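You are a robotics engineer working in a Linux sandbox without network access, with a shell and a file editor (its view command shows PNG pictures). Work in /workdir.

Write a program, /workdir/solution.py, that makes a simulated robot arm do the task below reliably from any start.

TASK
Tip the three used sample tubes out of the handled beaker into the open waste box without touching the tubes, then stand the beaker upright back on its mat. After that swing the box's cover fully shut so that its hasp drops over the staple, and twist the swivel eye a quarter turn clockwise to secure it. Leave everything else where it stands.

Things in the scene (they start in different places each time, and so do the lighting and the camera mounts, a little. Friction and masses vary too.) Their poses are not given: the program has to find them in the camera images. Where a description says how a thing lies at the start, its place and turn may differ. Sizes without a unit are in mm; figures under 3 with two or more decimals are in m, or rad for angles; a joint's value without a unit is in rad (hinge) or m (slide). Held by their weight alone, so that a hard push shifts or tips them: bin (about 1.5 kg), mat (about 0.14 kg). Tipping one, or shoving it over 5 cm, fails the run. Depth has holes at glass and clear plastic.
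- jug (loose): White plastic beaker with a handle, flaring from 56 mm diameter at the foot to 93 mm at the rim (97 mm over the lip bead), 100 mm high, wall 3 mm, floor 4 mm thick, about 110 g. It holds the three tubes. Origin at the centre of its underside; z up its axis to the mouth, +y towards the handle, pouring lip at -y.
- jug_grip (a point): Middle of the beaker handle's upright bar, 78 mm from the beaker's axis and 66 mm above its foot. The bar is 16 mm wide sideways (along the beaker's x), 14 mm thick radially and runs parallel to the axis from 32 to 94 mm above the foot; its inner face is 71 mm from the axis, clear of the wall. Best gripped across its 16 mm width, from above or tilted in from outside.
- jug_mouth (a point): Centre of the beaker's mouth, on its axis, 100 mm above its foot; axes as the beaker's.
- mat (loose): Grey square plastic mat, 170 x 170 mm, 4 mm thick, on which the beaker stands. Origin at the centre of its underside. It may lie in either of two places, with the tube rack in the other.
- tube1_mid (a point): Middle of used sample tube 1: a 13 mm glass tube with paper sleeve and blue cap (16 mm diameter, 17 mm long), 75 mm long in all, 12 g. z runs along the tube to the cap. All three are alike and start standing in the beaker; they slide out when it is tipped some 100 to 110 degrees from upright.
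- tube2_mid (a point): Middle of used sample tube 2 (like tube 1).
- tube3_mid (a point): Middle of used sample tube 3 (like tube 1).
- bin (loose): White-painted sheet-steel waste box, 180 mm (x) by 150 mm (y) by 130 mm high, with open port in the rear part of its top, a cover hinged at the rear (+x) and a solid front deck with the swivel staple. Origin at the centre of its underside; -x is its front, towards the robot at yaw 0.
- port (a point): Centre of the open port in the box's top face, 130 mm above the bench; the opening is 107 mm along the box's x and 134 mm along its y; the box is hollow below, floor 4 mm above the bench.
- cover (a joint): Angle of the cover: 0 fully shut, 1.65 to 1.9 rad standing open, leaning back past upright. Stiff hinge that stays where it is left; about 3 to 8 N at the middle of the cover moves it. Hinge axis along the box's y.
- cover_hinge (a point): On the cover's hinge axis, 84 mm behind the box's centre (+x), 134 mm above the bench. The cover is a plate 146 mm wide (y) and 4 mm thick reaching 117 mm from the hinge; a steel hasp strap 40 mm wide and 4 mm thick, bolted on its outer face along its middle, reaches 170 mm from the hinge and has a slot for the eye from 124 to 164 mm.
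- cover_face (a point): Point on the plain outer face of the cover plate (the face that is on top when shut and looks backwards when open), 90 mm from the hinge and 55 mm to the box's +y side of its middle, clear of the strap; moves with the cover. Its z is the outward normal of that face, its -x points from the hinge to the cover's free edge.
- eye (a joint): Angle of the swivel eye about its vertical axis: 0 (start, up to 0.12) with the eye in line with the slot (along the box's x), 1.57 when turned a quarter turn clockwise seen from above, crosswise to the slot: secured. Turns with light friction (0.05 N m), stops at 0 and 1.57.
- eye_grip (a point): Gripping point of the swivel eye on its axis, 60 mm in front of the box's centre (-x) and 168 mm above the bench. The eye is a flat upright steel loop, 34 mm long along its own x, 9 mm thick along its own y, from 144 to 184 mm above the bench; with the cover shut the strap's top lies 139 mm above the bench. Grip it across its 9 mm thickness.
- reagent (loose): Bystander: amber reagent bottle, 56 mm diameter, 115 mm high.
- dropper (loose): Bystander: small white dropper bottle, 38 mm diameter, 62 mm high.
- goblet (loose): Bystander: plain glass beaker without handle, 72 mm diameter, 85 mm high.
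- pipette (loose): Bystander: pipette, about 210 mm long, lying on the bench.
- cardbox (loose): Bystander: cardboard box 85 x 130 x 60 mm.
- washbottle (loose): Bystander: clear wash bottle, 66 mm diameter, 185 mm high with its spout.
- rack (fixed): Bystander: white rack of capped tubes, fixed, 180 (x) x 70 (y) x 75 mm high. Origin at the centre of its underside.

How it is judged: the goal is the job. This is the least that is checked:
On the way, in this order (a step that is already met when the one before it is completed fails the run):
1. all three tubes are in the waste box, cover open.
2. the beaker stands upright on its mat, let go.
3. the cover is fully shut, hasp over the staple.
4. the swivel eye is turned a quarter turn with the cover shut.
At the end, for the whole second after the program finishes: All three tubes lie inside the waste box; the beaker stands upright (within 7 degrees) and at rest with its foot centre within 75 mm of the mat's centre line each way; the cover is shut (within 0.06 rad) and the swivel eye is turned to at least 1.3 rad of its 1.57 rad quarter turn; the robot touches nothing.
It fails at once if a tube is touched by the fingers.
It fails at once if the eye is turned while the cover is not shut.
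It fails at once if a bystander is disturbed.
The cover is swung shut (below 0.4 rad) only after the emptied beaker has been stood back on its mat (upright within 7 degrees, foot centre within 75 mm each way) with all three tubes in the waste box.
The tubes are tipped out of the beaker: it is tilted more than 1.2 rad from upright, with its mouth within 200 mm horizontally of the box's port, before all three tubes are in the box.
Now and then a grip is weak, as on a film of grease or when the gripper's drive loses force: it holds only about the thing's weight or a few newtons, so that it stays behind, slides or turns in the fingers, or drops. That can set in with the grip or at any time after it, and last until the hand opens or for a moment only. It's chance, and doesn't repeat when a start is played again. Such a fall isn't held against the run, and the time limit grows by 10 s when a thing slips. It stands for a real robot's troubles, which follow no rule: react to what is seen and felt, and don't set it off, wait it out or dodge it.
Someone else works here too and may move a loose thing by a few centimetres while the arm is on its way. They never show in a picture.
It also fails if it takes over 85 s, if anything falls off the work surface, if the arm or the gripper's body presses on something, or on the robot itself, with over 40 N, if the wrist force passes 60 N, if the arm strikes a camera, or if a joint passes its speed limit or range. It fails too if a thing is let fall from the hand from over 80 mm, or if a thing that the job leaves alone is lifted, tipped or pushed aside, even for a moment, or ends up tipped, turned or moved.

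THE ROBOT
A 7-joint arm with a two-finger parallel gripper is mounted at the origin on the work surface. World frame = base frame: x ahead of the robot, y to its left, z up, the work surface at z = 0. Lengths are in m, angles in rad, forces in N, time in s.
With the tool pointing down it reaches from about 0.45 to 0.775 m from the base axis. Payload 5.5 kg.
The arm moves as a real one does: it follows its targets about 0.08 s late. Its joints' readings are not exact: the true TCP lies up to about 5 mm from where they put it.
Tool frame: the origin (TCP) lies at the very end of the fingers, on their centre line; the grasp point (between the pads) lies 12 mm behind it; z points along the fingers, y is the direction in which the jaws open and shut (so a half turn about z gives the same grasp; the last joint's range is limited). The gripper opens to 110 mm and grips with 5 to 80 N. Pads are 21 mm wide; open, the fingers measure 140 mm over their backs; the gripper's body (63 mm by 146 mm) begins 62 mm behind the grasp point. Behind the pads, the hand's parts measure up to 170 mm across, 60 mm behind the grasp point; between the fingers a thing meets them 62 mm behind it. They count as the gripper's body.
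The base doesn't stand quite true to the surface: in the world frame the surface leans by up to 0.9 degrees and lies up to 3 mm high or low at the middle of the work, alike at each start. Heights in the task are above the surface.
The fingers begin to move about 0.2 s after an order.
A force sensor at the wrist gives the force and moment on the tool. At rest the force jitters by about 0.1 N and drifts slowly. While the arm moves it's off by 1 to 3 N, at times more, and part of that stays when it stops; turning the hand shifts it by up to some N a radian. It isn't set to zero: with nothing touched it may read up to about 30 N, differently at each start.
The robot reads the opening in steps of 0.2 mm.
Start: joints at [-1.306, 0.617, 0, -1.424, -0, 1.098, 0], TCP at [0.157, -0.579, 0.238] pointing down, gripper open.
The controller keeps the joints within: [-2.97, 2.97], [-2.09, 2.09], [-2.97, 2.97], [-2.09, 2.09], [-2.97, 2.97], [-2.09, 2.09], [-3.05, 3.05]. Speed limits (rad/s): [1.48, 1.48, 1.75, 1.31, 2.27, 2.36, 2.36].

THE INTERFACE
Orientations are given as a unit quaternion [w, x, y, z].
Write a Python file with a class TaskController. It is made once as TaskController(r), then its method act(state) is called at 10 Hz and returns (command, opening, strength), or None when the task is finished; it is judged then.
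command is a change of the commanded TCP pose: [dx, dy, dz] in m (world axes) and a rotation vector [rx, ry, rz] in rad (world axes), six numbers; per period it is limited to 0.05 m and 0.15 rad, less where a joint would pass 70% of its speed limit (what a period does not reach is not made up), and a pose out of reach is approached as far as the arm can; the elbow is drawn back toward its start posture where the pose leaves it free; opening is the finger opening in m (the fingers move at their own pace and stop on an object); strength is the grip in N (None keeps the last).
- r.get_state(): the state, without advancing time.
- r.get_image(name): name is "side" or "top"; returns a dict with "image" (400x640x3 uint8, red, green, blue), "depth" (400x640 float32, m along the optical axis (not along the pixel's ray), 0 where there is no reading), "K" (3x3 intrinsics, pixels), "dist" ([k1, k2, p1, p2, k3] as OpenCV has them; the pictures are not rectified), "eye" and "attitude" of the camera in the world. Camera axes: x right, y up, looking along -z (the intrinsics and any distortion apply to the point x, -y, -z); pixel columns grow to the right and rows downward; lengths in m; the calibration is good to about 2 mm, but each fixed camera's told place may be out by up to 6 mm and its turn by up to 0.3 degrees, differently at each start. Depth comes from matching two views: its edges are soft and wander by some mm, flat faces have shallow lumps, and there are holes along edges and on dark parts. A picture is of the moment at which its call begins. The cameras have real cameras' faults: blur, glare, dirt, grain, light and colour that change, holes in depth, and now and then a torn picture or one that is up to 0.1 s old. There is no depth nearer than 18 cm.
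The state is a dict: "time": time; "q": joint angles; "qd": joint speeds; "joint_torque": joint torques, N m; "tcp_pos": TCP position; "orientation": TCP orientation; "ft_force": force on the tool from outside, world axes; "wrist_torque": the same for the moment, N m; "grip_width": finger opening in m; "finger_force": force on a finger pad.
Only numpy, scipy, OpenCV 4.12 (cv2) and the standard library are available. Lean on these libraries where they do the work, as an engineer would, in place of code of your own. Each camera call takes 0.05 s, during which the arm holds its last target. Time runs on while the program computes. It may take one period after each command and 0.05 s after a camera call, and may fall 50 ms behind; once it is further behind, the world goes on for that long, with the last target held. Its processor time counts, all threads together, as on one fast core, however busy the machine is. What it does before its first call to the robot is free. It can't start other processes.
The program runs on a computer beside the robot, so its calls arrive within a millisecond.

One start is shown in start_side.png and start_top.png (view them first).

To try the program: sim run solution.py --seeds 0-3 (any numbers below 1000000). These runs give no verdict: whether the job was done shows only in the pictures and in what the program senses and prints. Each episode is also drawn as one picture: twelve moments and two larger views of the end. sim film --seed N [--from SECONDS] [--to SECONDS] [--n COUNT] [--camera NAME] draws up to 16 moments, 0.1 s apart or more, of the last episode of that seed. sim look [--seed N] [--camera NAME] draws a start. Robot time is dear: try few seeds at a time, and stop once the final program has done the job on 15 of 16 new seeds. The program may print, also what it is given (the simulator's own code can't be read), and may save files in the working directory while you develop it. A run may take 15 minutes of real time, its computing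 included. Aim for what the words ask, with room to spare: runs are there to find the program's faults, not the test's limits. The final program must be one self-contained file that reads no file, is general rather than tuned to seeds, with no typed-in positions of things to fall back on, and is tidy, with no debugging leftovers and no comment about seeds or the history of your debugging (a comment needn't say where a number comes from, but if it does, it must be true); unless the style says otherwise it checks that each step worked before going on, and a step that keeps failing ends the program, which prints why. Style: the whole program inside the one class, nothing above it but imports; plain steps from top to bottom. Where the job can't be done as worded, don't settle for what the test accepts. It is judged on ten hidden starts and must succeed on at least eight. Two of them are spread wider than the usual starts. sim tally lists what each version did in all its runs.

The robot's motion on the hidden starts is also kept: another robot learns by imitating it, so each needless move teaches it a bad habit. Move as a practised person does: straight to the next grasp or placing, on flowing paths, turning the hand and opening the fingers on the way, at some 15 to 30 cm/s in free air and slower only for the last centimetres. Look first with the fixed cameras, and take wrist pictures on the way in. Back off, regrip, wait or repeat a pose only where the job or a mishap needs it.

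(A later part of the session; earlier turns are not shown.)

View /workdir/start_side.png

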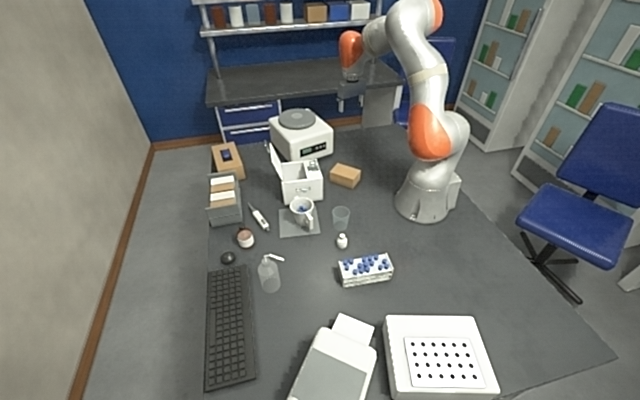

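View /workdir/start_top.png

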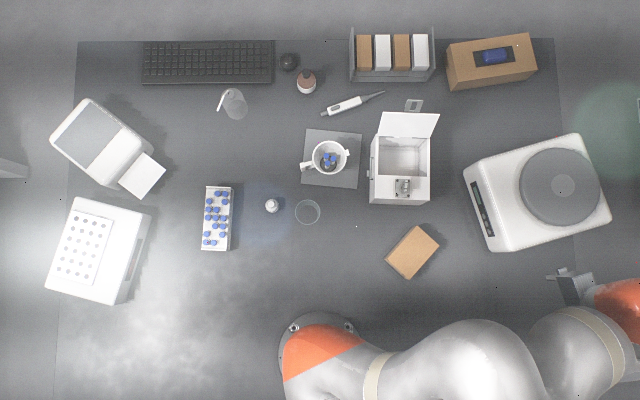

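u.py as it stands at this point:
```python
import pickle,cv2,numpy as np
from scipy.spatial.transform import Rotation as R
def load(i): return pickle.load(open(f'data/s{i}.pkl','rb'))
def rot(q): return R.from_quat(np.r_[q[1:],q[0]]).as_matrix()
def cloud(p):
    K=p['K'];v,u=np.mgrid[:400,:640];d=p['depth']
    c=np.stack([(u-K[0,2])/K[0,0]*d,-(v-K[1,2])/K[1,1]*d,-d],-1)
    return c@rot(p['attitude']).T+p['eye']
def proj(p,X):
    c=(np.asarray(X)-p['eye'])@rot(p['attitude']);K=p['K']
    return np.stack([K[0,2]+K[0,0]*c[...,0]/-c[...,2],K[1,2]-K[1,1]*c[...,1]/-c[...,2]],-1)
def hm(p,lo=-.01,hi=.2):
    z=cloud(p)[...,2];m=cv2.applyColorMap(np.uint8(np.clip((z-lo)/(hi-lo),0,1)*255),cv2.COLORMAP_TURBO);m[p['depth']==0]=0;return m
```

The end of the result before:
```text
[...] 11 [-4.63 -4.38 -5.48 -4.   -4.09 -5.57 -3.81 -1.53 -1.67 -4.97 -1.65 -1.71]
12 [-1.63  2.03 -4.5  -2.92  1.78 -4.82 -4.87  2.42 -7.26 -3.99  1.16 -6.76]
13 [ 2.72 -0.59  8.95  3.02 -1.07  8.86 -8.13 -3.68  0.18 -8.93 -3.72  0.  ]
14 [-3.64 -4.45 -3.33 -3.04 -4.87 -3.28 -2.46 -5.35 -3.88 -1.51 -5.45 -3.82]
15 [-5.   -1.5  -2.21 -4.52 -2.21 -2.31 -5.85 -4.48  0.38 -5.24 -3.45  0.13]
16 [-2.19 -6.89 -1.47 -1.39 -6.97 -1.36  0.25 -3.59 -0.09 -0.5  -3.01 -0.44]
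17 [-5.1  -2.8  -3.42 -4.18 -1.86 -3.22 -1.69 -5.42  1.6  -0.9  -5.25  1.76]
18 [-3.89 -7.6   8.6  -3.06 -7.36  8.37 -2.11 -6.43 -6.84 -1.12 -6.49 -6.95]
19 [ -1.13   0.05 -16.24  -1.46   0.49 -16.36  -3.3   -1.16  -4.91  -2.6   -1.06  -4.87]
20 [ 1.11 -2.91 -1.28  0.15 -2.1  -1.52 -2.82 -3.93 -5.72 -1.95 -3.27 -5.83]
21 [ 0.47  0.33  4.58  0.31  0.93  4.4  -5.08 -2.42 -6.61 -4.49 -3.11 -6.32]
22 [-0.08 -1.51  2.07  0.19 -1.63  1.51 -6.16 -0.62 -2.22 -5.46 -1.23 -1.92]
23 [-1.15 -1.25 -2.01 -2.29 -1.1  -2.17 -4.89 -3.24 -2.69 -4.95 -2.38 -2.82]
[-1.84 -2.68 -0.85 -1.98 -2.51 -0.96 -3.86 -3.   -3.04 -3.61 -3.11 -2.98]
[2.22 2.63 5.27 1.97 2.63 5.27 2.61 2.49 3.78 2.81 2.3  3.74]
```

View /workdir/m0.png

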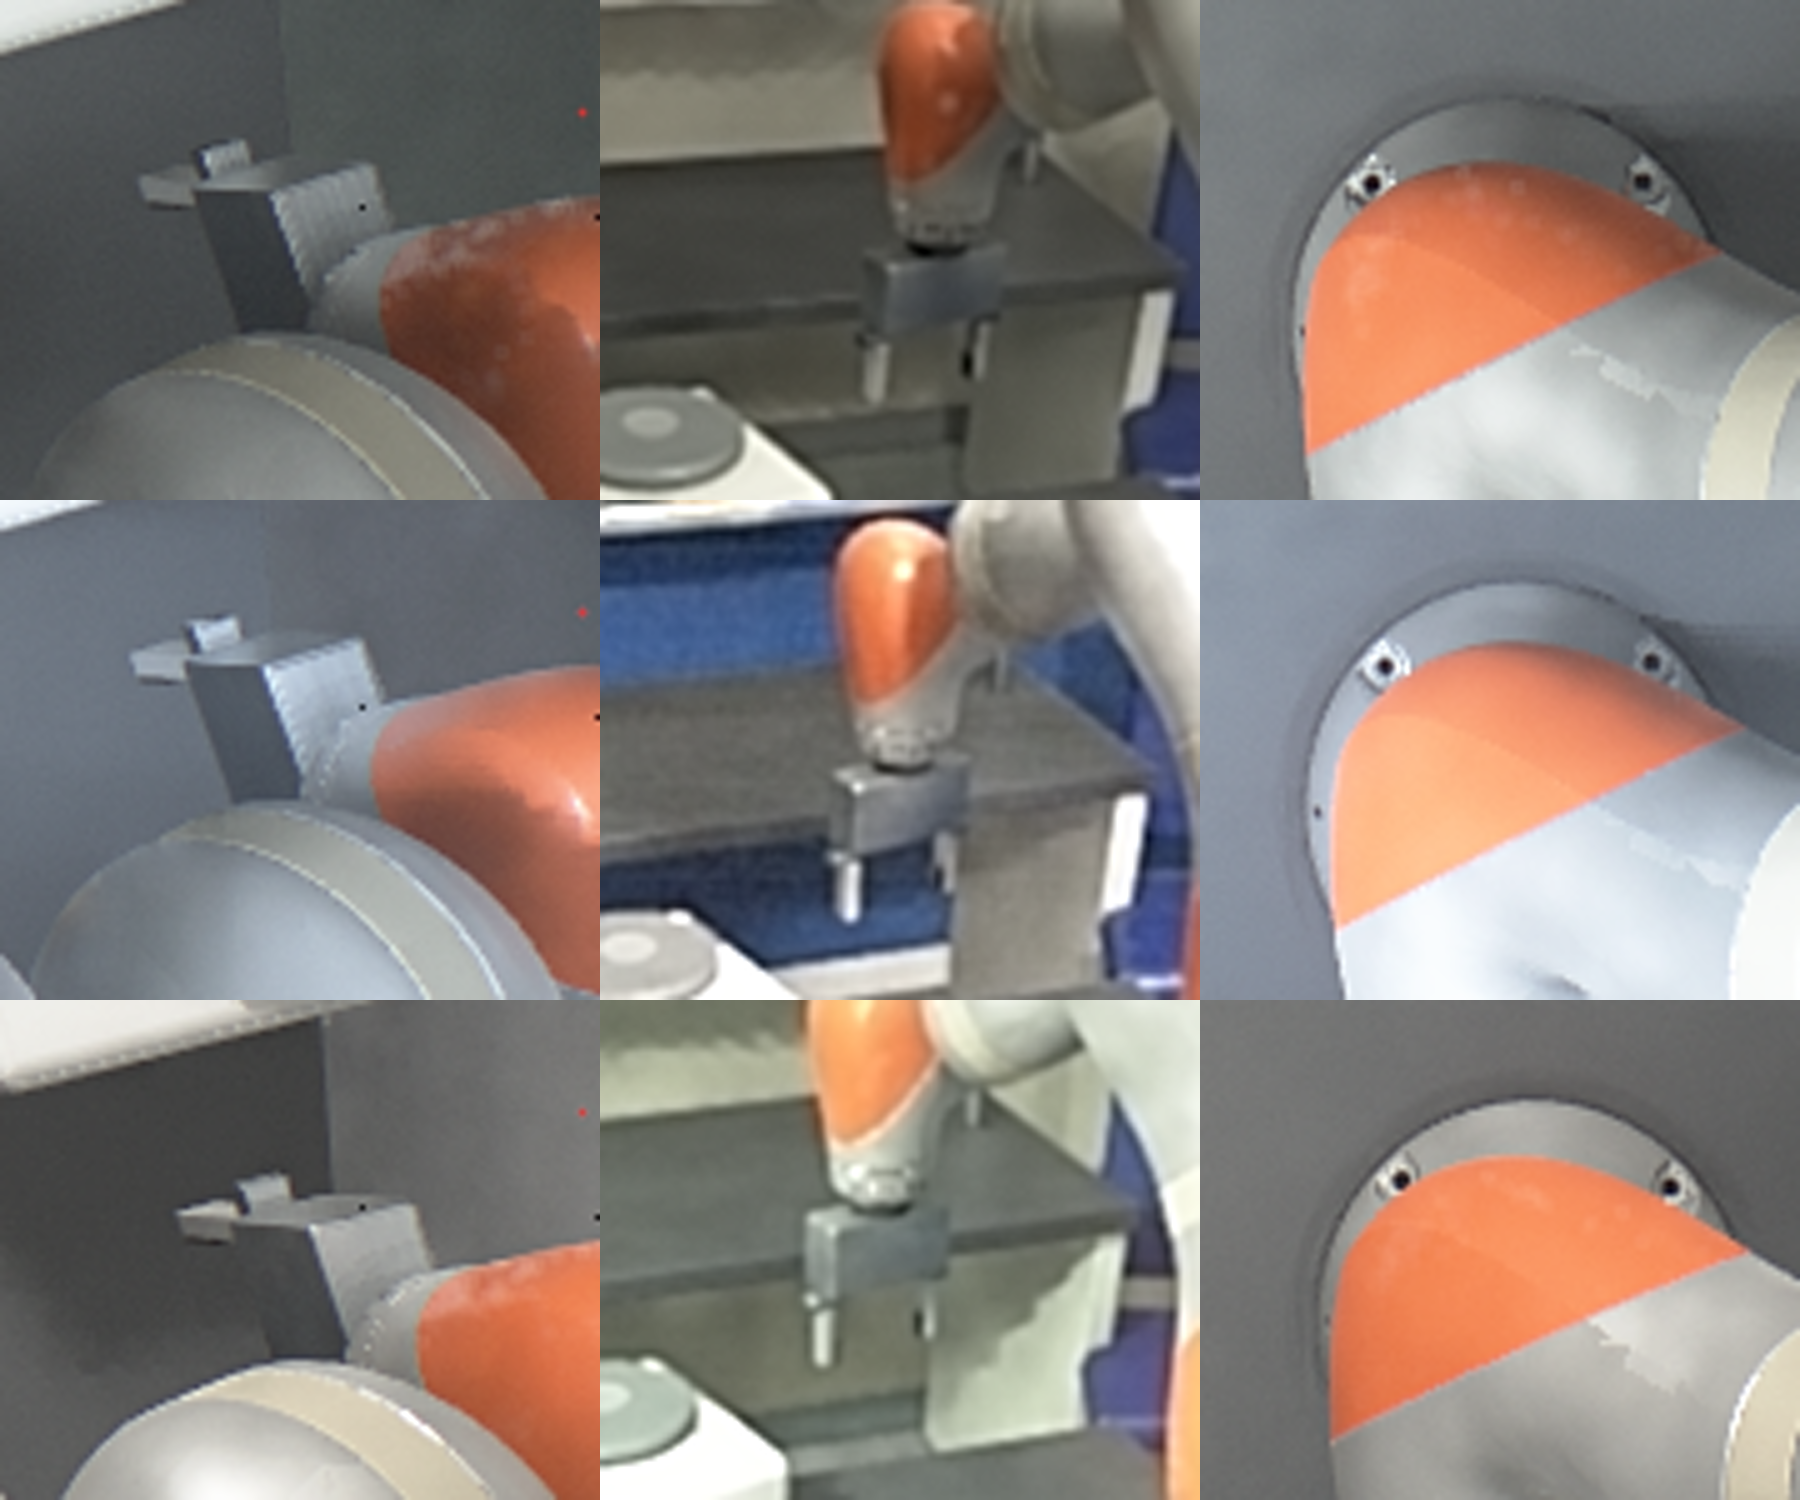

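```bash
cd /workdir; cat > per.py <<'E'
import itertools
import cv2
import numpy as np
from scipy.spatial.transform import Rotation


class P:
    def __init__(self, r):
        self.r = r
        self.cameras = {}

    @staticmethod
    def pose(xyz=(0, 0, 0), axes="z", angles=0.0):
        pose = np.eye(4)
        pose[:3, :3] = Rotation.from_euler(axes, angles).as_matrix()
        pose[:3, 3] = xyz
        return pose

    @staticmethod
    def apply(pose, points):
        return np.asarray(points) @ pose[:3, :3].T + pose[:3, 3]

    @staticmethod
    def yaw(pose):
        return np.arctan2(pose[1, 0], pose[0, 0])

    @staticmethod
    def block(xs, ys, zs):
        return np.array(list(itertools.product(xs, ys, zs))) / 1000

    def beaker_parts(self):
        turn = np.linspace(0, 2 * np.pi, 36, endpoint=False)
        cone = np.vstack([np.c_[r * np.cos(turn), r * np.sin(turn), np.full(36, z)] for r, z in ((.028, 0), (.0485, .099))])
        return [cone, self.block((-8, 8), (71, 85), (32, 94)), self.block((-8, 8), (45, 85), (84, 94)),
                self.block((-8, 8), (35, 85), (32, 42)), self.block((-9, 9), (-57, -45), (96, 100))]

    def level(self):
        shots = {n: [self.r.get_image(n) for _ in range(3)] for n in ("top", "side")}
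        planes = {}
        for name, s in shots.items():
            shot = s[0]
            mount = np.eye(4)
            mount[:3, :3] = Rotation.from_quat(np.roll(shot["attitude"], -1)).as_matrix() * [1, -1, -1]
            mount[:3, 3] = shot["eye"]
            pixels = np.mgrid[:640, :400].T.reshape(-1, 1, 2).astype(np.float32)
            rays = np.dstack([cv2.undistortPoints(pixels, shot["K"], shot["dist"]).reshape(400, 640, 2), np.ones((400, 640), np.float32)])
            self.cameras[name] = dict(mount=mount, K=shot["K"], rays=rays, scale=1.0)
            pts = self.cloud(self.view(name, s))[::3]
            pts = pts[(abs(np.hypot(pts[:, 0], pts[:, 1]) - .55) < .33) & (pts[:, 0] > .2) & (abs(pts[:, 2]) < .04)]
            A = np.c_[pts[:, :2], np.ones(len(pts))]
            keep = np.ones(len(pts), bool)
            for band in (.015, .01, .007, .007):
                w = np.linalg.lstsq(A[keep], pts[keep, 2], rcond=None)[0]
                keep = abs(A @ w - pts[:, 2]) < band
            planes[name] = w
        frame = lambda w: self.pose((0, 0, w[2]), "xy", (w[1], -w[0]))
        self.bench = frame(np.mean(list(planes.values()), 0))
        for name, cam in self.cameras.items():
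            told = (np.linalg.inv(self.bench) @ cam["mount"])[:3, 3]
            cam["mount"] = np.linalg.inv(frame(planes[name])) @ cam["mount"]
            seen = cam["mount"][2, 3]
            cam["mount"][:3, 3] = told[0], told[1], (told[2] + seen) / 2
            cam["scale"] = cam["mount"][2, 3] / seen
        return [self.view(n, s) for n, s in shots.items()]

    def view(self, name, shots):
        cam = self.cameras[name]
        depths = np.array([s["depth"] for s in shots])
        depth = depths.sum(0) / np.maximum((depths > 0).sum(0), 1).astype(np.float32) * np.float32(cam["scale"])
        colour = np.mean([s["image"] for s in shots], 0, dtype=np.float32)
        return dict(cam, depth=depth, colour=colour, grey=cv2.GaussianBlur(cv2.cvtColor(colour, cv2.COLOR_RGB2GRAY), (0, 0), .7))

    def cloud(self, view):
        ok = view["depth"] > 0
        return self.apply(view["mount"], view["rays"][ok] * view["depth"][ok, None])

    def project(self, view, points):
        c = (points - view["mount"][:3, 3]) @ (view["mount"][:3, :3] @ view["K"].T)
        return (c[..., :2] / c[..., 2:]).astype(np.float32), c[..., 2]

    @staticmethod
    def sample(image, pixels, how=cv2.INTER_LINEAR):
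        grid = pixels.reshape(-1, pixels.shape[-2], 2).astype(np.float32)
        return cv2.remap(image, grid, None, how).reshape(pixels.shape[:-1])

    def outline(self, view, pose, parts, screens=()):
        covered = np.zeros(view["depth"].shape, np.uint8)
        points, normals = [], []
        for i, part in enumerate([*parts, *screens]):
            px = self.project(view, self.apply(pose, part))[0]
            hull = cv2.convexHull(px, returnPoints=False)[:, 0]
            cv2.fillConvexPoly(covered, np.int32(px[hull] * 16), 1, shift=4)
            if i >= len(parts): continue
            for a, b in zip(hull, np.roll(hull, -1)):
                along = px[b] - px[a]
                length = np.linalg.norm(along)
                n = int(length / 2 + .5)
                for t in (np.arange(n) + .5) / max(n, 1):
                    points.append(part[a] + t * (part[b] - part[a]))
                    normals.append([along[1] / length, -along[0] / length])
        points, normals = np.array(points), np.float32(normals)
        px, dist = self.project(view, self.apply(pose, points))
        keep = self.sample(covered, px + 2 * normals, cv2.INTER_NEAREST) == 0
        for side in (-2, 3):
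            d = self.sample(view["depth"], px + side * normals, cv2.INTER_NEAREST)
            keep &= (d == 0) | (d > dist - .04)
        return points[keep], normals[keep]

    def contrast(self, view, pose, outline, shifts):
        points, normals = outline
        arm = points @ pose[:3, :3].T
        c, s = np.cos(shifts[:, 2:]), np.sin(shifts[:, 2:])
        moved = np.stack([c * arm[:, 0] - s * arm[:, 1] + shifts[:, :1], s * arm[:, 0] + c * arm[:, 1] + shifts[:, 1:2], arm[:, 2] + 0 * c], -1)
        px = self.project(view, moved + pose[:3, 3])[0]
        step = self.sample(view["grey"], px - normals) - self.sample(view["grey"], px + normals)
        return np.arcsinh(step / 10)

    def fit(self, views, pose, parts, screens=(), spans=((.009, .09), (.003, .03), (.001, .01)), n=7):
        for reach, turn in spans:
            g = np.linspace(-1, 1, n)
            shifts = np.array(list(itertools.product(g * reach, g * reach, g * turn)))
            sc = np.hstack([self.contrast(v, pose, self.outline(v, pose, parts, screens), shifts) for v in views])
            k = sc.sum(1).argmax()
            pose = self.pose(pose[:3, 3] + [*shifts[k, :2], 0], "z", self.yaw(pose) + shifts[k, 2])
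        return pose, (sc[k] > .3).mean()

    CELL = .005
    def layer(self, pts, lo, hi):
        p = pts[(pts[:, 2] > lo) & (pts[:, 2] < hi)]
        return np.float32(np.histogram2d(p[:, 0], p[:, 1], (160, 280), ((.2, 1.), (-.7, .7)))[0] > 0)

    def peak(self, score):
        i, j = np.unravel_index(score.argmax(), score.shape)
        return score[i, j], .2 + (i + .5) * self.CELL, -.7 + (j + .5) * self.CELL

    def share(self, layer, mask):
        return cv2.filter2D(layer, -1, np.float32(mask / mask.sum()), borderType=cv2.BORDER_CONSTANT)

    def find_box(self, views):
        pts = np.vstack([self.cloud(v) for v in views])
        top, high = self.layer(pts, .105, .15), self.layer(pts, .19, .26)
        gx, gy = np.mgrid[-30:31, -30:31] * self.CELL
        best = []
        for yaw in np.arange(-.8, .81, .1):
            x, y = gx * np.cos(yaw) + gy * np.sin(yaw), abs(gy * np.cos(yaw) - gx * np.sin(yaw))
            body = (abs(x) < .09) & (y < .075)
            port = (abs(x - .028) < .05) & (y < .063)
            around = (x > -.115) & (x < .09) & (y < .1) & ~body
            k = (body & ~port) / (body & ~port).sum() - .5 * port / port.sum() - .5 * around / around.sum()
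            best.append((*self.peak(cv2.filter2D(top, -1, np.float32(k))), yaw))
        s, x, y, yaw = max(best)
        return self.pose((x, y, 0), "z", yaw), s

    def cover_angle(self, views, box):
        p = self.apply(np.linalg.inv(box), self.cloud(views[0])) - (.084, 0, .134)
        r = np.hypot(p[:, 0], p[:, 2])
        p = p[(abs(p[:, 1]) < .06) & (r > .05) & (r < .105) & (p[:, 2] > -.015)]
        return np.median(np.arctan2(p[:, 2], -p[:, 0]))

    def cover_part(self, angle):
        return self.apply(self.pose((.084, 0, .134), "y", angle), self.block((-117, 0), (-73, 73), (-3, 1)))

    def find_beaker(self, views):
        pts = np.vstack([self.cloud(v) for v in views])
        r = np.hypot(*np.mgrid[-16:17, -16:17]) * self.CELL
        s, x, y = self.peak(self.share(self.layer(pts, .06, .11), abs(r - .041) < .006) - self.share(self.layer(pts, .06, .2), abs(r - .068) < .008))
        parts = self.beaker_parts()
        pose, q = self.fit(views, self.pose((x, y, .004)), parts[:1], spans=((.012, 0), (.003, 0)))
        p = pts - pose[:3, 3]
        p = p[(abs(np.hypot(p[:, 0], p[:, 1]) - .073) < .012) & (abs(p[:, 2] - .075) < .025)]
        b = np.arctan2(-p[:, 0], p[:, 1])
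        c = np.arange(-np.pi, np.pi, .03)
        yaw = c[np.exp(60 * (np.cos(b[:, None] - c) - 1)).sum(0).argmax()]
        pose2, q = self.fit(views, self.pose(pose[:3, 3], "z", yaw), parts, spans=((.003, .18), (.002, .06), (.001, .02)))
        return pose2, s, q, yaw
E
cat > t.py <<'E'
from per import *
import u,time
np.set_printoptions(precision=3,suppress=True,linewidth=170)
class Rb:
    def __init__(s,d): s.d=d;s.k={'top':0,'side':0}
    def get_image(s,n): s.k[n]+=1;return s.d[n][s.k[n]%3]
tiles=[];out=[]
for i in range(24):
    t=time.process_time();c=P(Rb(u.load(i)));V=c.level()
    b0,s=c.find_box(V);body=[c.block((-90,90),(-75,75),(0,130))]
    a=c.cover_angle(V,b0);b,q=c.fit(V,b0,body,[c.cover_part(a)]);a=c.cover_angle(V,b)
    e=[c.fit([v],b,body,[c.cover_part(a)]) for v in V]
    j,sj,qj,y0=c.find_beaker(V)
    f=[c.fit([v],j,c.beaker_parts()) for v in V]
    X=lambda p:np.r_[p[:2,3],c.yaw(p)]
    print(i,'box',X(b),'%.2f %.2f cov %.2f'%(s,q,a),np.round((X(b)-X(b0))*1e3),np.round((X(e[0][0])-X(e[1][0]))*1e3),'jug',X(j),'%.2f %.2f %.2f'%(sj,qj,y0),np.round((X(f[0][0])-X(f[1][0]))*1e3),'%.1f'%(time.process_time()-t))
    row=[]
    for k,v in enumerate(V):
      for pose,parts,scr,w in((e[k][0],body,[c.cover_part(a)],56),(f[k][0],c.beaker_parts(),[],37)):
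        w=w if k==0 else int(w*.7)
        ctr=c.project(v,pose[:3,3]+[0,0,.07])[0];S=112/w
        im=cv2.warpAffine(np.uint8(v['colour'][...,::-1]),np.float32([[S,0,112-S*ctr[0]],[0,S,112-S*ctr[1]]]),(224,224),flags=cv2.INTER_CUBIC)
        for p in c.project(v,c.apply(pose,c.outline(v,pose,parts,scr)[0]))[0]: cv2.circle(im,tuple(np.int32(np.round((p-ctr)*S+112)).tolist()),1,(0,0,255),-1)
        row.append(im)
    tiles.append(np.hstack(row))
for k in range(2): cv2.imwrite(f'm{k}.png',np.vstack([np.hstack(tiles[k*12+r*2:k*12+r*2+2]) for r in range(6)]))
E
OMP_NUM_THREADS=1 OPENBLAS_NUM_THREADS=1 python3 t.py
```

View /workdir/m0.png

```text
0 box [ 0.54  -0.284 -0.193] 0.81 0.98 cov 1.69 [ 2. -2.  7.] [ 2.  2. 10.] jug [0.348 0.299 0.678] 0.85 0.88 0.64 [ 5.  6. 13.] 0.5
1 box [ 0.577 -0.147  0.17 ] 0.81 1.00 cov 1.65 [  4.   1. -30.] [-5.  1. 10.] jug [ 0.403  0.358 -0.072] 0.85 0.82 -0.17 [-7.  4. 17.] 0.5
2 box [ 0.441 -0.194  0.04 ] 0.72 0.96 cov 1.85 [ -2.  -2. -60.] [ 6. -6.  3.] jug [ 0.401  0.348 -0.058] 0.87 0.98 -0.05 [  4.  -4. -20.] 0.4
3 box [ 0.47  -0.212 -0.17 ] 0.78 0.99 cov 1.77 [ 2.  1. 30.] [ 5.  1. 30.] jug [0.588 0.337 0.555] 0.83 0.92 0.55 [4. 3. 3.] 0.5
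4 box [ 0.551 -0.167 -0.093] 0.80 0.99 cov 1.68 [-1.  0.  7.] [ 1.  2. 27.] jug [0.65  0.046 0.018] 0.80 0.95 0.04 [ -1.   3. -13.] 0.5
5 box [ 0.471 -0.114 -0.17 ] 0.74 0.99 cov 1.67 [ 3. -2. 30.] [ -1.   8. -13.] jug [0.595 0.339 0.575] 0.83 0.90 0.55 [ -1.   7. -10.] 0.5
6 box [ 0.437 -0.217 -0.05 ] 0.77 0.92 cov 1.86 [-1.  1. 50.] [ 4. -4. 27.] jug [ 0.553  0.17  -0.205] 0.87 0.89 -0.23 [  3.   1. -10.] 0.5
7 box [ 0.576 -0.18  -0.117] 0.78 0.99 cov 1.79 [  3.  -3. -17.] [-0. -1. 20.] jug [0.454 0.265 0.775] 0.82 0.98 0.79 [-2.  2. 17.] 0.5
8 box [ 0.473 -0.251  0.117] 0.75 1.00 cov 1.67 [ 0.  1. 17.] [-0.  4.  3.] jug [ 0.589  0.119 -0.008] 0.84 0.83 -0.02 [ 1.  7. 10.] 0.5
9 box [ 0.409 -0.297  0.103] 0.76 1.00 cov 1.62 [2. 1. 3.] [ -1.   2. -30.] jug [0.516 0.18  0.198] 0.85 0.93 0.16 [ 3.  7. 10.] 0.5
10 box [ 0.504 -0.16  -0.127] 0.77 0.86 cov 1.76 [  6.  -2. -27.] [  0.   2. -33.] jug [0.583 0.222 0.088] 0.87 0.95 0.07 [-6.  1.  3.] 0.5
11 box [ 0.427 -0.293 -0.203] 0.77 0.94 cov 1.61 [10. -5. -3.] [ -9.  13. -37.] jug [ 0.591 -0.041  0.338] 0.76 0.75 0.34 [-9. 12.  3.] 0.4
12 box [ 0.46  -0.129 -0.14 ] 0.73 1.00 cov 1.66 [ -2.  -2. -40.] [ 2. -1. -7.] jug [0.531 0.365 0.025] 0.84 0.87 0.04 [  3.  -2. -33.] 0.4
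13 box [ 0.553 -0.232 -0.097] 0.78 0.99 cov 1.69 [5. 0. 3.] [-2.  3. -3.] jug [0.457 0.288 0.105] 0.89 0.95 0.10 [-1.  4. 17.] 0.5
14 box [ 0.427 -0.309  0.133] 0.75 0.96 cov 1.81 [ 0. -2. 33.] [ 1.  9. 43.] jug [ 0.571 -0.038  0.062] 0.80 0.83 0.07 [ -2.  17. -13.] 0.5
15 box [ 0.44  -0.185 -0.177] 0.79 0.95 cov 1.70 [-2. -3. 23.] [ 4. -3. 10.] jug [ 0.604 -0.005  0.098] 0.81 0.95 0.10 [ 2.  1. 20.] 0.5
16 box [ 0.393 -0.282 -0.07 ] 0.78 0.92 cov 1.77 [ 1.  1. 30.] [-0.  9.  3.] jug [0.494 0.301 0.492] 0.85 0.81 0.46 [ -3.   6. 130.] 0.4
17 box [ 0.408 -0.281 -0.057] 0.79 1.00 cov 1.85 [ 0.  2. 43.] [ -0.   7. -13.] jug [0.653 0.044 0.338] 0.81 0.97 0.34 [-2.  9. 20.] 0.5
18 box [ 0.471 -0.278  0.007] 0.78 1.00 cov 1.63 [ 3. -1.  7.] [-0.  5. 13.] jug [ 0.571 -0.081  0.675] 0.81 0.97 0.67 [-3.  5. 23.] 0.5
19 box [ 0.534 -0.249 -0.167] 0.78 0.97 cov 1.72 [ 2. -2. 33.] [ 2.  3. 10.] jug [0.572 0.058 0.495] 0.83 0.88 0.49 [  3.   6. -43.] 0.5
20 box [ 0.493 -0.225 -0.17 ] 0.82 0.82 cov 1.75 [ 1. -3. 30.] [  7.   8. -70.] jug [0.623 0.077 0.215] 0.80 0.77 0.19 [   1.   11. -143.] 0.5
21 box [ 0.546 -0.284 -0.167] 0.80 1.00 cov 1.84 [-1. -1. 33.] [ 8. -0. 17.] jug [ 0.591  0.07  -0.132] 0.83 0.90 -0.05 [  5.   6. -13.] 0.5
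22 box [ 0.474 -0.229  0.05 ] 0.78 0.96 cov 1.77 [  2.  -2. -50.] [-2.  3. 20.] jug [0.558 0.164 0.258] 0.85 0.95 0.28 [-3.  3. 13.] 0.5
23 box [ 0.466 -0.243 -0.173] 0.82 0.94 cov 1.67 [ 3. -5. 27.] [-1.  1. 40.] jug [0.544 0.216 0.195] 0.85 0.89 0.19 [-1.  5. 17.] 0.5
```

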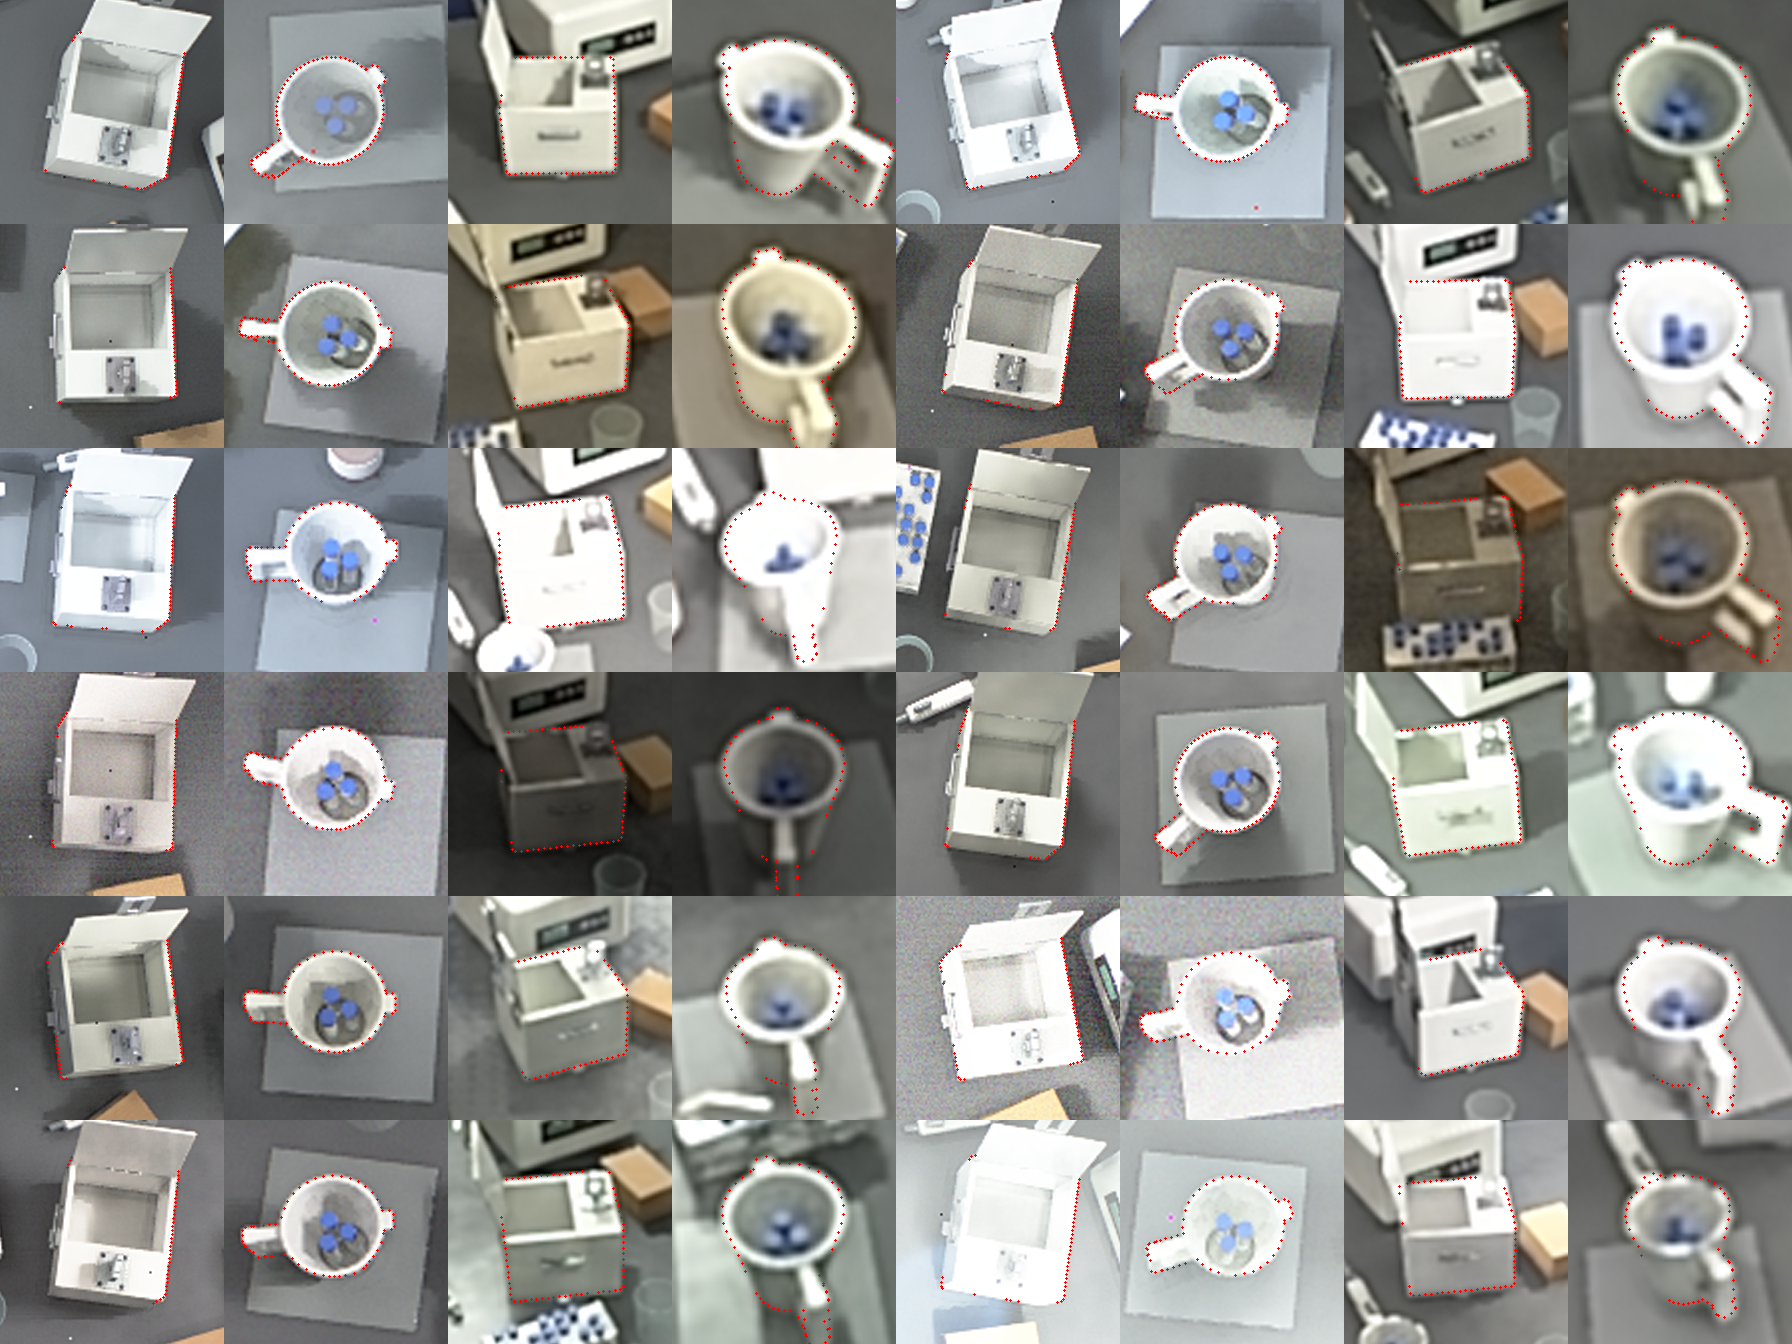

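```bash
cd /workdir; cat > k.py <<'E'
from per import *
import u
np.set_printoptions(precision=2,suppress=True,linewidth=170)
pose=P.pose;app=P.apply
def fk(q):
    T=np.eye(4);ax=[];o=[]
    for a,s,l,qi in zip("zyzyzyz",(1,1,1,-1,1,1,1),(0,.36,0,.42,0,.4,0),q):
        T=T@pose((0,0,l),a,s*qi);ax.append(s*T[:3,"xyz".index(a)]);o.append(T[:3,3])
    T=T@pose((0,0,.2835));ax=np.array(ax)
    return T,np.vstack([np.cross(ax,T[:3,3]-np.array(o)).T,ax.T])
st=u.load(0)['st'];q0=st['q'];T0=fk(q0)[0];C=np.eye(4);C[:3,:3]=T0[:3,:3].T@u.rot(st['orientation'])
def go(q,G,n=25):
    Q=[]
    for k in range(n+2):
        T,J=fk(q);T=T@C;e=np.r_[G[:3,3]-T[:3,3],Rotation.from_matrix(G[:3,:3]@T[:3,:3].T).as_rotvec()]/max(n-k,1)
        Ji=np.linalg.pinv(J);q=q+Ji@e+.1*(np.eye(7)-Ji@J)@(q0-q);Q.append(q)
    return np.array(Q)
def grip(a): return pose((0,.076,.068),"zx",(-np.pi/2,np.pi-a))@pose((0,0,.012))
if __name__=='__main__':
  print(T0[:3,3],C,grip(0))
  for b in((.39,-.31,-.2),(.39,-.31,.2),(.58,-.31,-.2),(.58,-.31,.2),(.58,-.11,0),(.39,-.11,0),(.36,-.34,.3)):
   for a,phi,psi in((.8,0,0),(.8,.35,0),(.8,.35,-.15),(.55,.35,0),(1.,.35,0)):
    B=pose((b[0],b[1],0),"z",b[2]);q=go(q0,pose((.55,.2,0),"z",.2)@grip(a))[-1];Q=[]
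    for th in np.linspace(.8,2.15,8):
        J=B@pose((.024,.035,.15),"zxz",(phi-psi,th,psi))@pose((.048*np.sin(phi-psi),.048*np.cos(phi-psi),-.1))
        Q.append(go(q,J@grip(a),6));q=Q[-1][-1]
    Q=np.vstack(Q);H=app(np.linalg.inv(B)@J@grip(a),P.block((-32,32),(-73,73),(-150,-74)))
    print(b,a,phi,psi,abs(Q).max(0),'wrist',app(J@grip(a),[0,0,-.2835]),'hand xmax %.3f zmin %.3f'%(H[:,0].max(),H[:,2].min()))
E
python3 k.py
cat > t2.py <<'E'
exec(open('t.py').read().split('tiles=')[0])
from k import grip
for i in range(24):
    c=P(Rb(u.load(i)));V=c.level();j=c.find_beaker(V)[0]
    p=c.cloud(V[0]);cen=p[(p[:,0]>.4)&(p[:,0]<.7)&(p[:,1]<-.42)&(p[:,1]>-.7)][:,2];p=p[p[:,2]>.04]
    g=np.mgrid[.2:1:.01,-.7:.7:.01,.04:.19:.01].reshape(3,80,-1).transpose(1,2,0)
    h=np.ones(g.shape[:2],bool)
    for v in V: h&=c.sample(cv2.morphologyEx(np.uint8(v['depth']==0),cv2.MORPH_OPEN,np.ones((3,3))),c.project(v,g)[0],0)>0
    o=[]
    for p in (p,g[h]):
      d=np.hypot(*(p[:,:2]-j[:2,3]).T);p=p[(d>.1)&(d<.4)&(p[:,2]<.3)&(np.hypot(p[:,0],p[:,1])>.25)];r=[]
      for a in(.5,.65,.8,.95,1.1):
        t=c.apply(np.linalg.inv(j@grip(a)),p)
        r.append(min(np.linalg.norm(np.maximum(abs(t-(0,0,z))-s,0),axis=1).min(initial=1) for z,s in((-.112,(.032,.075,.038)),(-.27,(.06,.06,.11)))))
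      o.append(np.round(np.array(r)*1e3))
    print(i,*o,h.sum(),np.percentile(cen,98))
E
python3 t2.py
```

```text
[ 0.16 -0.58  0.24] [[ 1.  0.  0.  0.]
 [-0.  1.  0.  0.]
 [-0. -0.  1.  0.]
 [ 0.  0.  0.  1.]] [[ 0.    1.    0.    0.  ]
 [ 1.   -0.   -0.    0.08]
 [-0.    0.   -1.    0.06]
 [ 0.    0.    0.    1.  ]]
(0.39, -0.31, -0.2) 0.8 0 0 [1.18 1.07 0.3  2.01 0.67 1.92 2.47] wrist [ 0.36 -0.58  0.33] hand xmax 0.097 zmin 0.254
(0.39, -0.31, -0.2) 0.8 0.35 0 [1.34 0.98 0.36 2.26 0.75 1.71 2.49] wrist [ 0.27 -0.55  0.32] hand xmax 0.059 zmin 0.228
(0.39, -0.31, -0.2) 0.8 0.35 -0.15 [1.47 0.92 0.41 2.31 0.9  1.53 2.53] wrist [ 0.2  -0.51  0.3 ] hand xmax 0.023 zmin 0.214
(0.39, -0.31, -0.2) 0.55 0.35 0 [1.35 1.14 0.5  2.2  0.79 1.88 2.31] wrist [ 0.29 -0.56  0.25] hand xmax 0.065 zmin 0.208
(0.39, -0.31, -0.2) 1.0 0.35 0 [1.32 1.01 0.31 2.27 0.82 1.57 2.61] wrist [ 0.26 -0.53  0.37] hand xmax 0.055 zmin 0.241
(0.39, -0.31, 0.2) 0.8 0 0 [0.99 1.19 0.26 2.18 0.6  2.22 2.44] wrist [ 0.47 -0.57  0.33] hand xmax 0.097 zmin 0.254
(0.39, -0.31, 0.2) 0.8 0.35 0 [1.43 1.11 0.8  2.41 1.2  2.03 2.46] wrist [ 0.37 -0.58  0.32] hand xmax 0.059 zmin 0.228
(0.39, -0.31, 0.2) 0.8 0.35 -0.15 [2.82 1.04 2.2  2.46 1.9  1.83 2.48] wrist [ 0.29 -0.56  0.3 ] hand xmax 0.023 zmin 0.214
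(0.39, -0.31, 0.2) 0.55 0.35 0 [1.16 1.25 0.59 2.3  0.65 2.21 2.27] wrist [ 0.39 -0.58  0.25] hand xmax 0.065 zmin 0.208
(0.39, -0.31, 0.2) 1.0 0.35 0 [1.17 0.98 0.3  2.48 1.01 1.87 2.58] wrist [ 0.36 -0.56  0.37] hand xmax 0.055 zmin 0.241
(0.58, -0.31, -0.2) 0.8 0 0 [0.91 1.42 0.49 1.61 0.72 1.99 2.42] wrist [ 0.55 -0.58  0.33] hand xmax 0.097 zmin 0.254
(0.58, -0.31, -0.2) 0.8 0.35 0 [1.1  1.2  0.5  1.83 0.79 1.63 2.43] wrist [ 0.46 -0.55  0.32] hand xmax 0.059 zmin 0.228
(0.58, -0.31, -0.2) 0.8 0.35 -0.15 [1.24 1.09 0.56 1.87 0.93 1.34 2.45] wrist [ 0.39 -0.51  0.3 ] hand xmax 0.023 zmin 0.214
(0.58, -0.31, -0.2) 0.55 0.35 0 [1.1  1.37 0.59 1.82 0.85 1.79 2.26] wrist [ 0.48 -0.56  0.25] hand xmax 0.065 zmin 0.208
(0.58, -0.31, -0.2) 1.0 0.35 0 [1.09 1.07 0.44 1.82 0.75 1.49 2.52] wrist [ 0.45 -0.53  0.37] hand xmax 0.055 zmin 0.241
(0.58, -0.31, 0.2) 0.8 0 0 [5.92 1.86 1.81 6.15 4.12 2.68 2.53] wrist [ 0.66 -0.57  0.33] hand xmax 0.097 zmin 0.254
(0.58, -0.31, 0.2) 0.8 0.35 0 [0.9  1.5  0.56 2.   0.69 2.17 2.41] wrist [ 0.56 -0.58  0.32] hand xmax 0.059 zmin 0.228
(0.58, -0.31, 0.2) 0.8 0.35 -0.15 [1.07 1.28 0.77 2.04 0.73 1.8  2.43] wrist [ 0.48 -0.56  0.3 ] hand xmax 0.023 zmin 0.214
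(0.58, -0.31, 0.2) 0.55 0.35 0 [0.88 2.01 0.83 1.92 0.98 2.66 2.22] wrist [ 0.58 -0.58  0.25] hand xmax 0.065 zmin 0.208
(0.58, -0.31, 0.2) 1.0 0.35 0 [0.91 1.31 0.43 2.03 0.87 1.97 2.5 ] wrist [ 0.55 -0.56  0.37] hand xmax 0.055 zmin 0.241
(0.58, -0.11, 0) 0.8 0 0 [0.78 1.16 0.48 1.53 0.72 1.73 2.39] wrist [ 0.6  -0.38  0.33] hand xmax 0.097 zmin 0.254
(0.58, -0.11, 0) 0.8 0.35 0 [0.96 1.05 0.55 1.81 0.81 1.44 2.41] wrist [ 0.51 -0.37  0.32] hand xmax 0.059 zmin 0.228
(0.58, -0.11, 0) 0.8 0.35 -0.15 [1.11 0.99 0.63 1.86 0.98 1.18 2.43] wrist [ 0.43 -0.34  0.3 ] hand xmax 0.023 zmin 0.214
(0.58, -0.11, 0) 0.55 0.35 0 [0.97 1.22 0.61 1.78 0.85 1.61 2.25] wrist [ 0.53 -0.38  0.25] hand xmax 0.065 zmin 0.208
(0.58, -0.11, 0) 1.0 0.35 0 [0.94 1.09 0.51 1.8  0.78 1.32 2.49] wrist [ 0.5  -0.35  0.37] hand xmax 0.055 zmin 0.241
(0.39, -0.11, 0) 0.8 0 0 [1.01 0.97 0.38 2.05 0.67 1.67 2.45] wrist [ 0.41 -0.38  0.33] hand xmax 0.097 zmin 0.254
(0.39, -0.11, 0) 0.8 0.35 0 [1.18 0.94 0.45 2.31 0.78 1.51 2.47] wrist [ 0.32 -0.37  0.32] hand xmax 0.059 zmin 0.228
(0.39, -0.11, 0) 0.8 0.35 -0.15 [1.3  0.94 0.47 2.38 1.02 1.37 2.51] wrist [ 0.24 -0.34  0.3 ] hand xmax 0.023 zmin 0.214
(0.39, -0.11, 0) 0.55 0.35 0 [1.2  1.   0.54 2.27 0.78 1.65 2.3 ] wrist [ 0.34 -0.38  0.25] hand xmax 0.065 zmin 0.208
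(0.39, -0.11, 0) 1.0 0.35 0 [1.16 1.04 0.43 2.32 0.79 1.38 2.58] wrist [ 0.31 -0.35  0.37] hand xmax 0.055 zmin 0.241
(0.36, -0.34, 0.3) 0.8 0 0 [0.99 1.22 0.21 2.29 0.62 2.34 2.45] wrist [ 0.46 -0.59  0.33] hand xmax 0.097 zmin 0.254
(0.36, -0.34, 0.3) 0.8 0.35 0 [1.92 1.71 0.92 2.88 2.69 2.17 2.47] wrist [ 0.37 -0.61  0.32] hand xmax 0.059 zmin 0.228
(0.36, -0.34, 0.3) 0.8 0.35 -0.15 [7.24 2.23 6.36 2.55 9.14 2.28 8.94] wrist [ 0.29 -0.6   0.3 ] hand xmax 0.023 zmin 0.214
(0.36, -0.34, 0.3) 0.55 0.35 0 [1.21 1.29 0.72 2.38 0.59 2.36 2.27] wrist [ 0.39 -0.61  0.25] hand xmax 0.065 zmin 0.208
(0.36, -0.34, 0.3) 1.0 0.35 0 [2.05 2.09 2.83 2.6  6.77 2.47 6.35] wrist [ 0.36 -0.6   0.37] hand xmax 0.055 zmin 0.241
0 [66. 61. 49. 29. 12.] [262. 272. 282. 291. 300.] 712 0.19865694326197092
1 [22. 12.  2.  0.  0.] [257. 261. 266. 270. 275.] 640 0.19747797397113614
2 [20. 10.  0.  0.  0.] [224. 229. 235. 241. 246.] 777 0.19719343890255214
3 [9. 5. 0. 0. 0.] [182. 192. 202. 212. 220.] 729 0.19914302730806635
4 [52. 27.  0.  0.  0.] [55. 30.  0.  0.  0.] 688 0.19632896789306858
5 [0. 0. 0. 0. 0.] [164. 174. 184. 193. 202.] 699 0.1979059228378471
6 [56. 49. 41. 31.  6.] [45. 45. 45. 45. 45.] 723 0.1975061642933406
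7 [85. 74. 55. 39. 18.] [215. 225. 234. 243. 251.] 698 0.19803790280949893
8 [0. 0. 0. 0. 0.] [6. 5. 0. 0. 0.] 654 0.1966365834354524
9 [39. 30. 20. 10.  0.] [ 94.  99. 105. 111. 117.] 725 0.1982479327280243
10 [86. 63. 37.  9.  0.] [105. 112. 119. 126. 133.] 636 0.1970258897818657
11 [50. 47. 44. 42. 40.] [83. 75. 68. 60. 55.] 553 0.19840039841359813
12 [0. 0. 0. 0. 0.] [154. 164. 173. 181. 187.] 667 0.19787083886879517
13 [52. 42. 32. 12.  0.] [186. 193. 200. 208. 214.] 731 0.19769378142098648
14 [115. 115. 102.  92.  90.] [105. 107. 101.  79.  71.] 745 0.19778906450396283
15 [55. 49. 43. 35. 12.] [55. 40. 29. 18. 12.] 731 0.19754153648230327
16 [44. 34. 25. 16.  0.] [216. 225. 234. 243. 251.] 660 0.19797882224512423
17 [25. 24. 25. 24. 24.] [21. 16. 14.  6.  5.] 635 0.1966832967773553
18 [118.  95.  71.  48.  23.] [29. 16.  7.  7.  7.] 648 0.19719938122131922
19 [53. 44. 35. 26. 18.] [93. 93. 93. 94. 95.] 729 0.1987171661093987
20 [37. 37. 37. 37. 40.] [26. 26. 26. 27. 29.] 677 0.19787957828736302
21 [0. 0. 0. 0. 0.] [0. 0. 0. 0. 0.] 803 0.19767880104093738
22 [43. 33. 23. 13.  2.] [106. 106. 107. 108. 110.] 679 0.19716423979862446
23 [90. 68. 47. 24.  0.] [118. 126. 134. 141. 149.] 702 0.19784502296217557
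```

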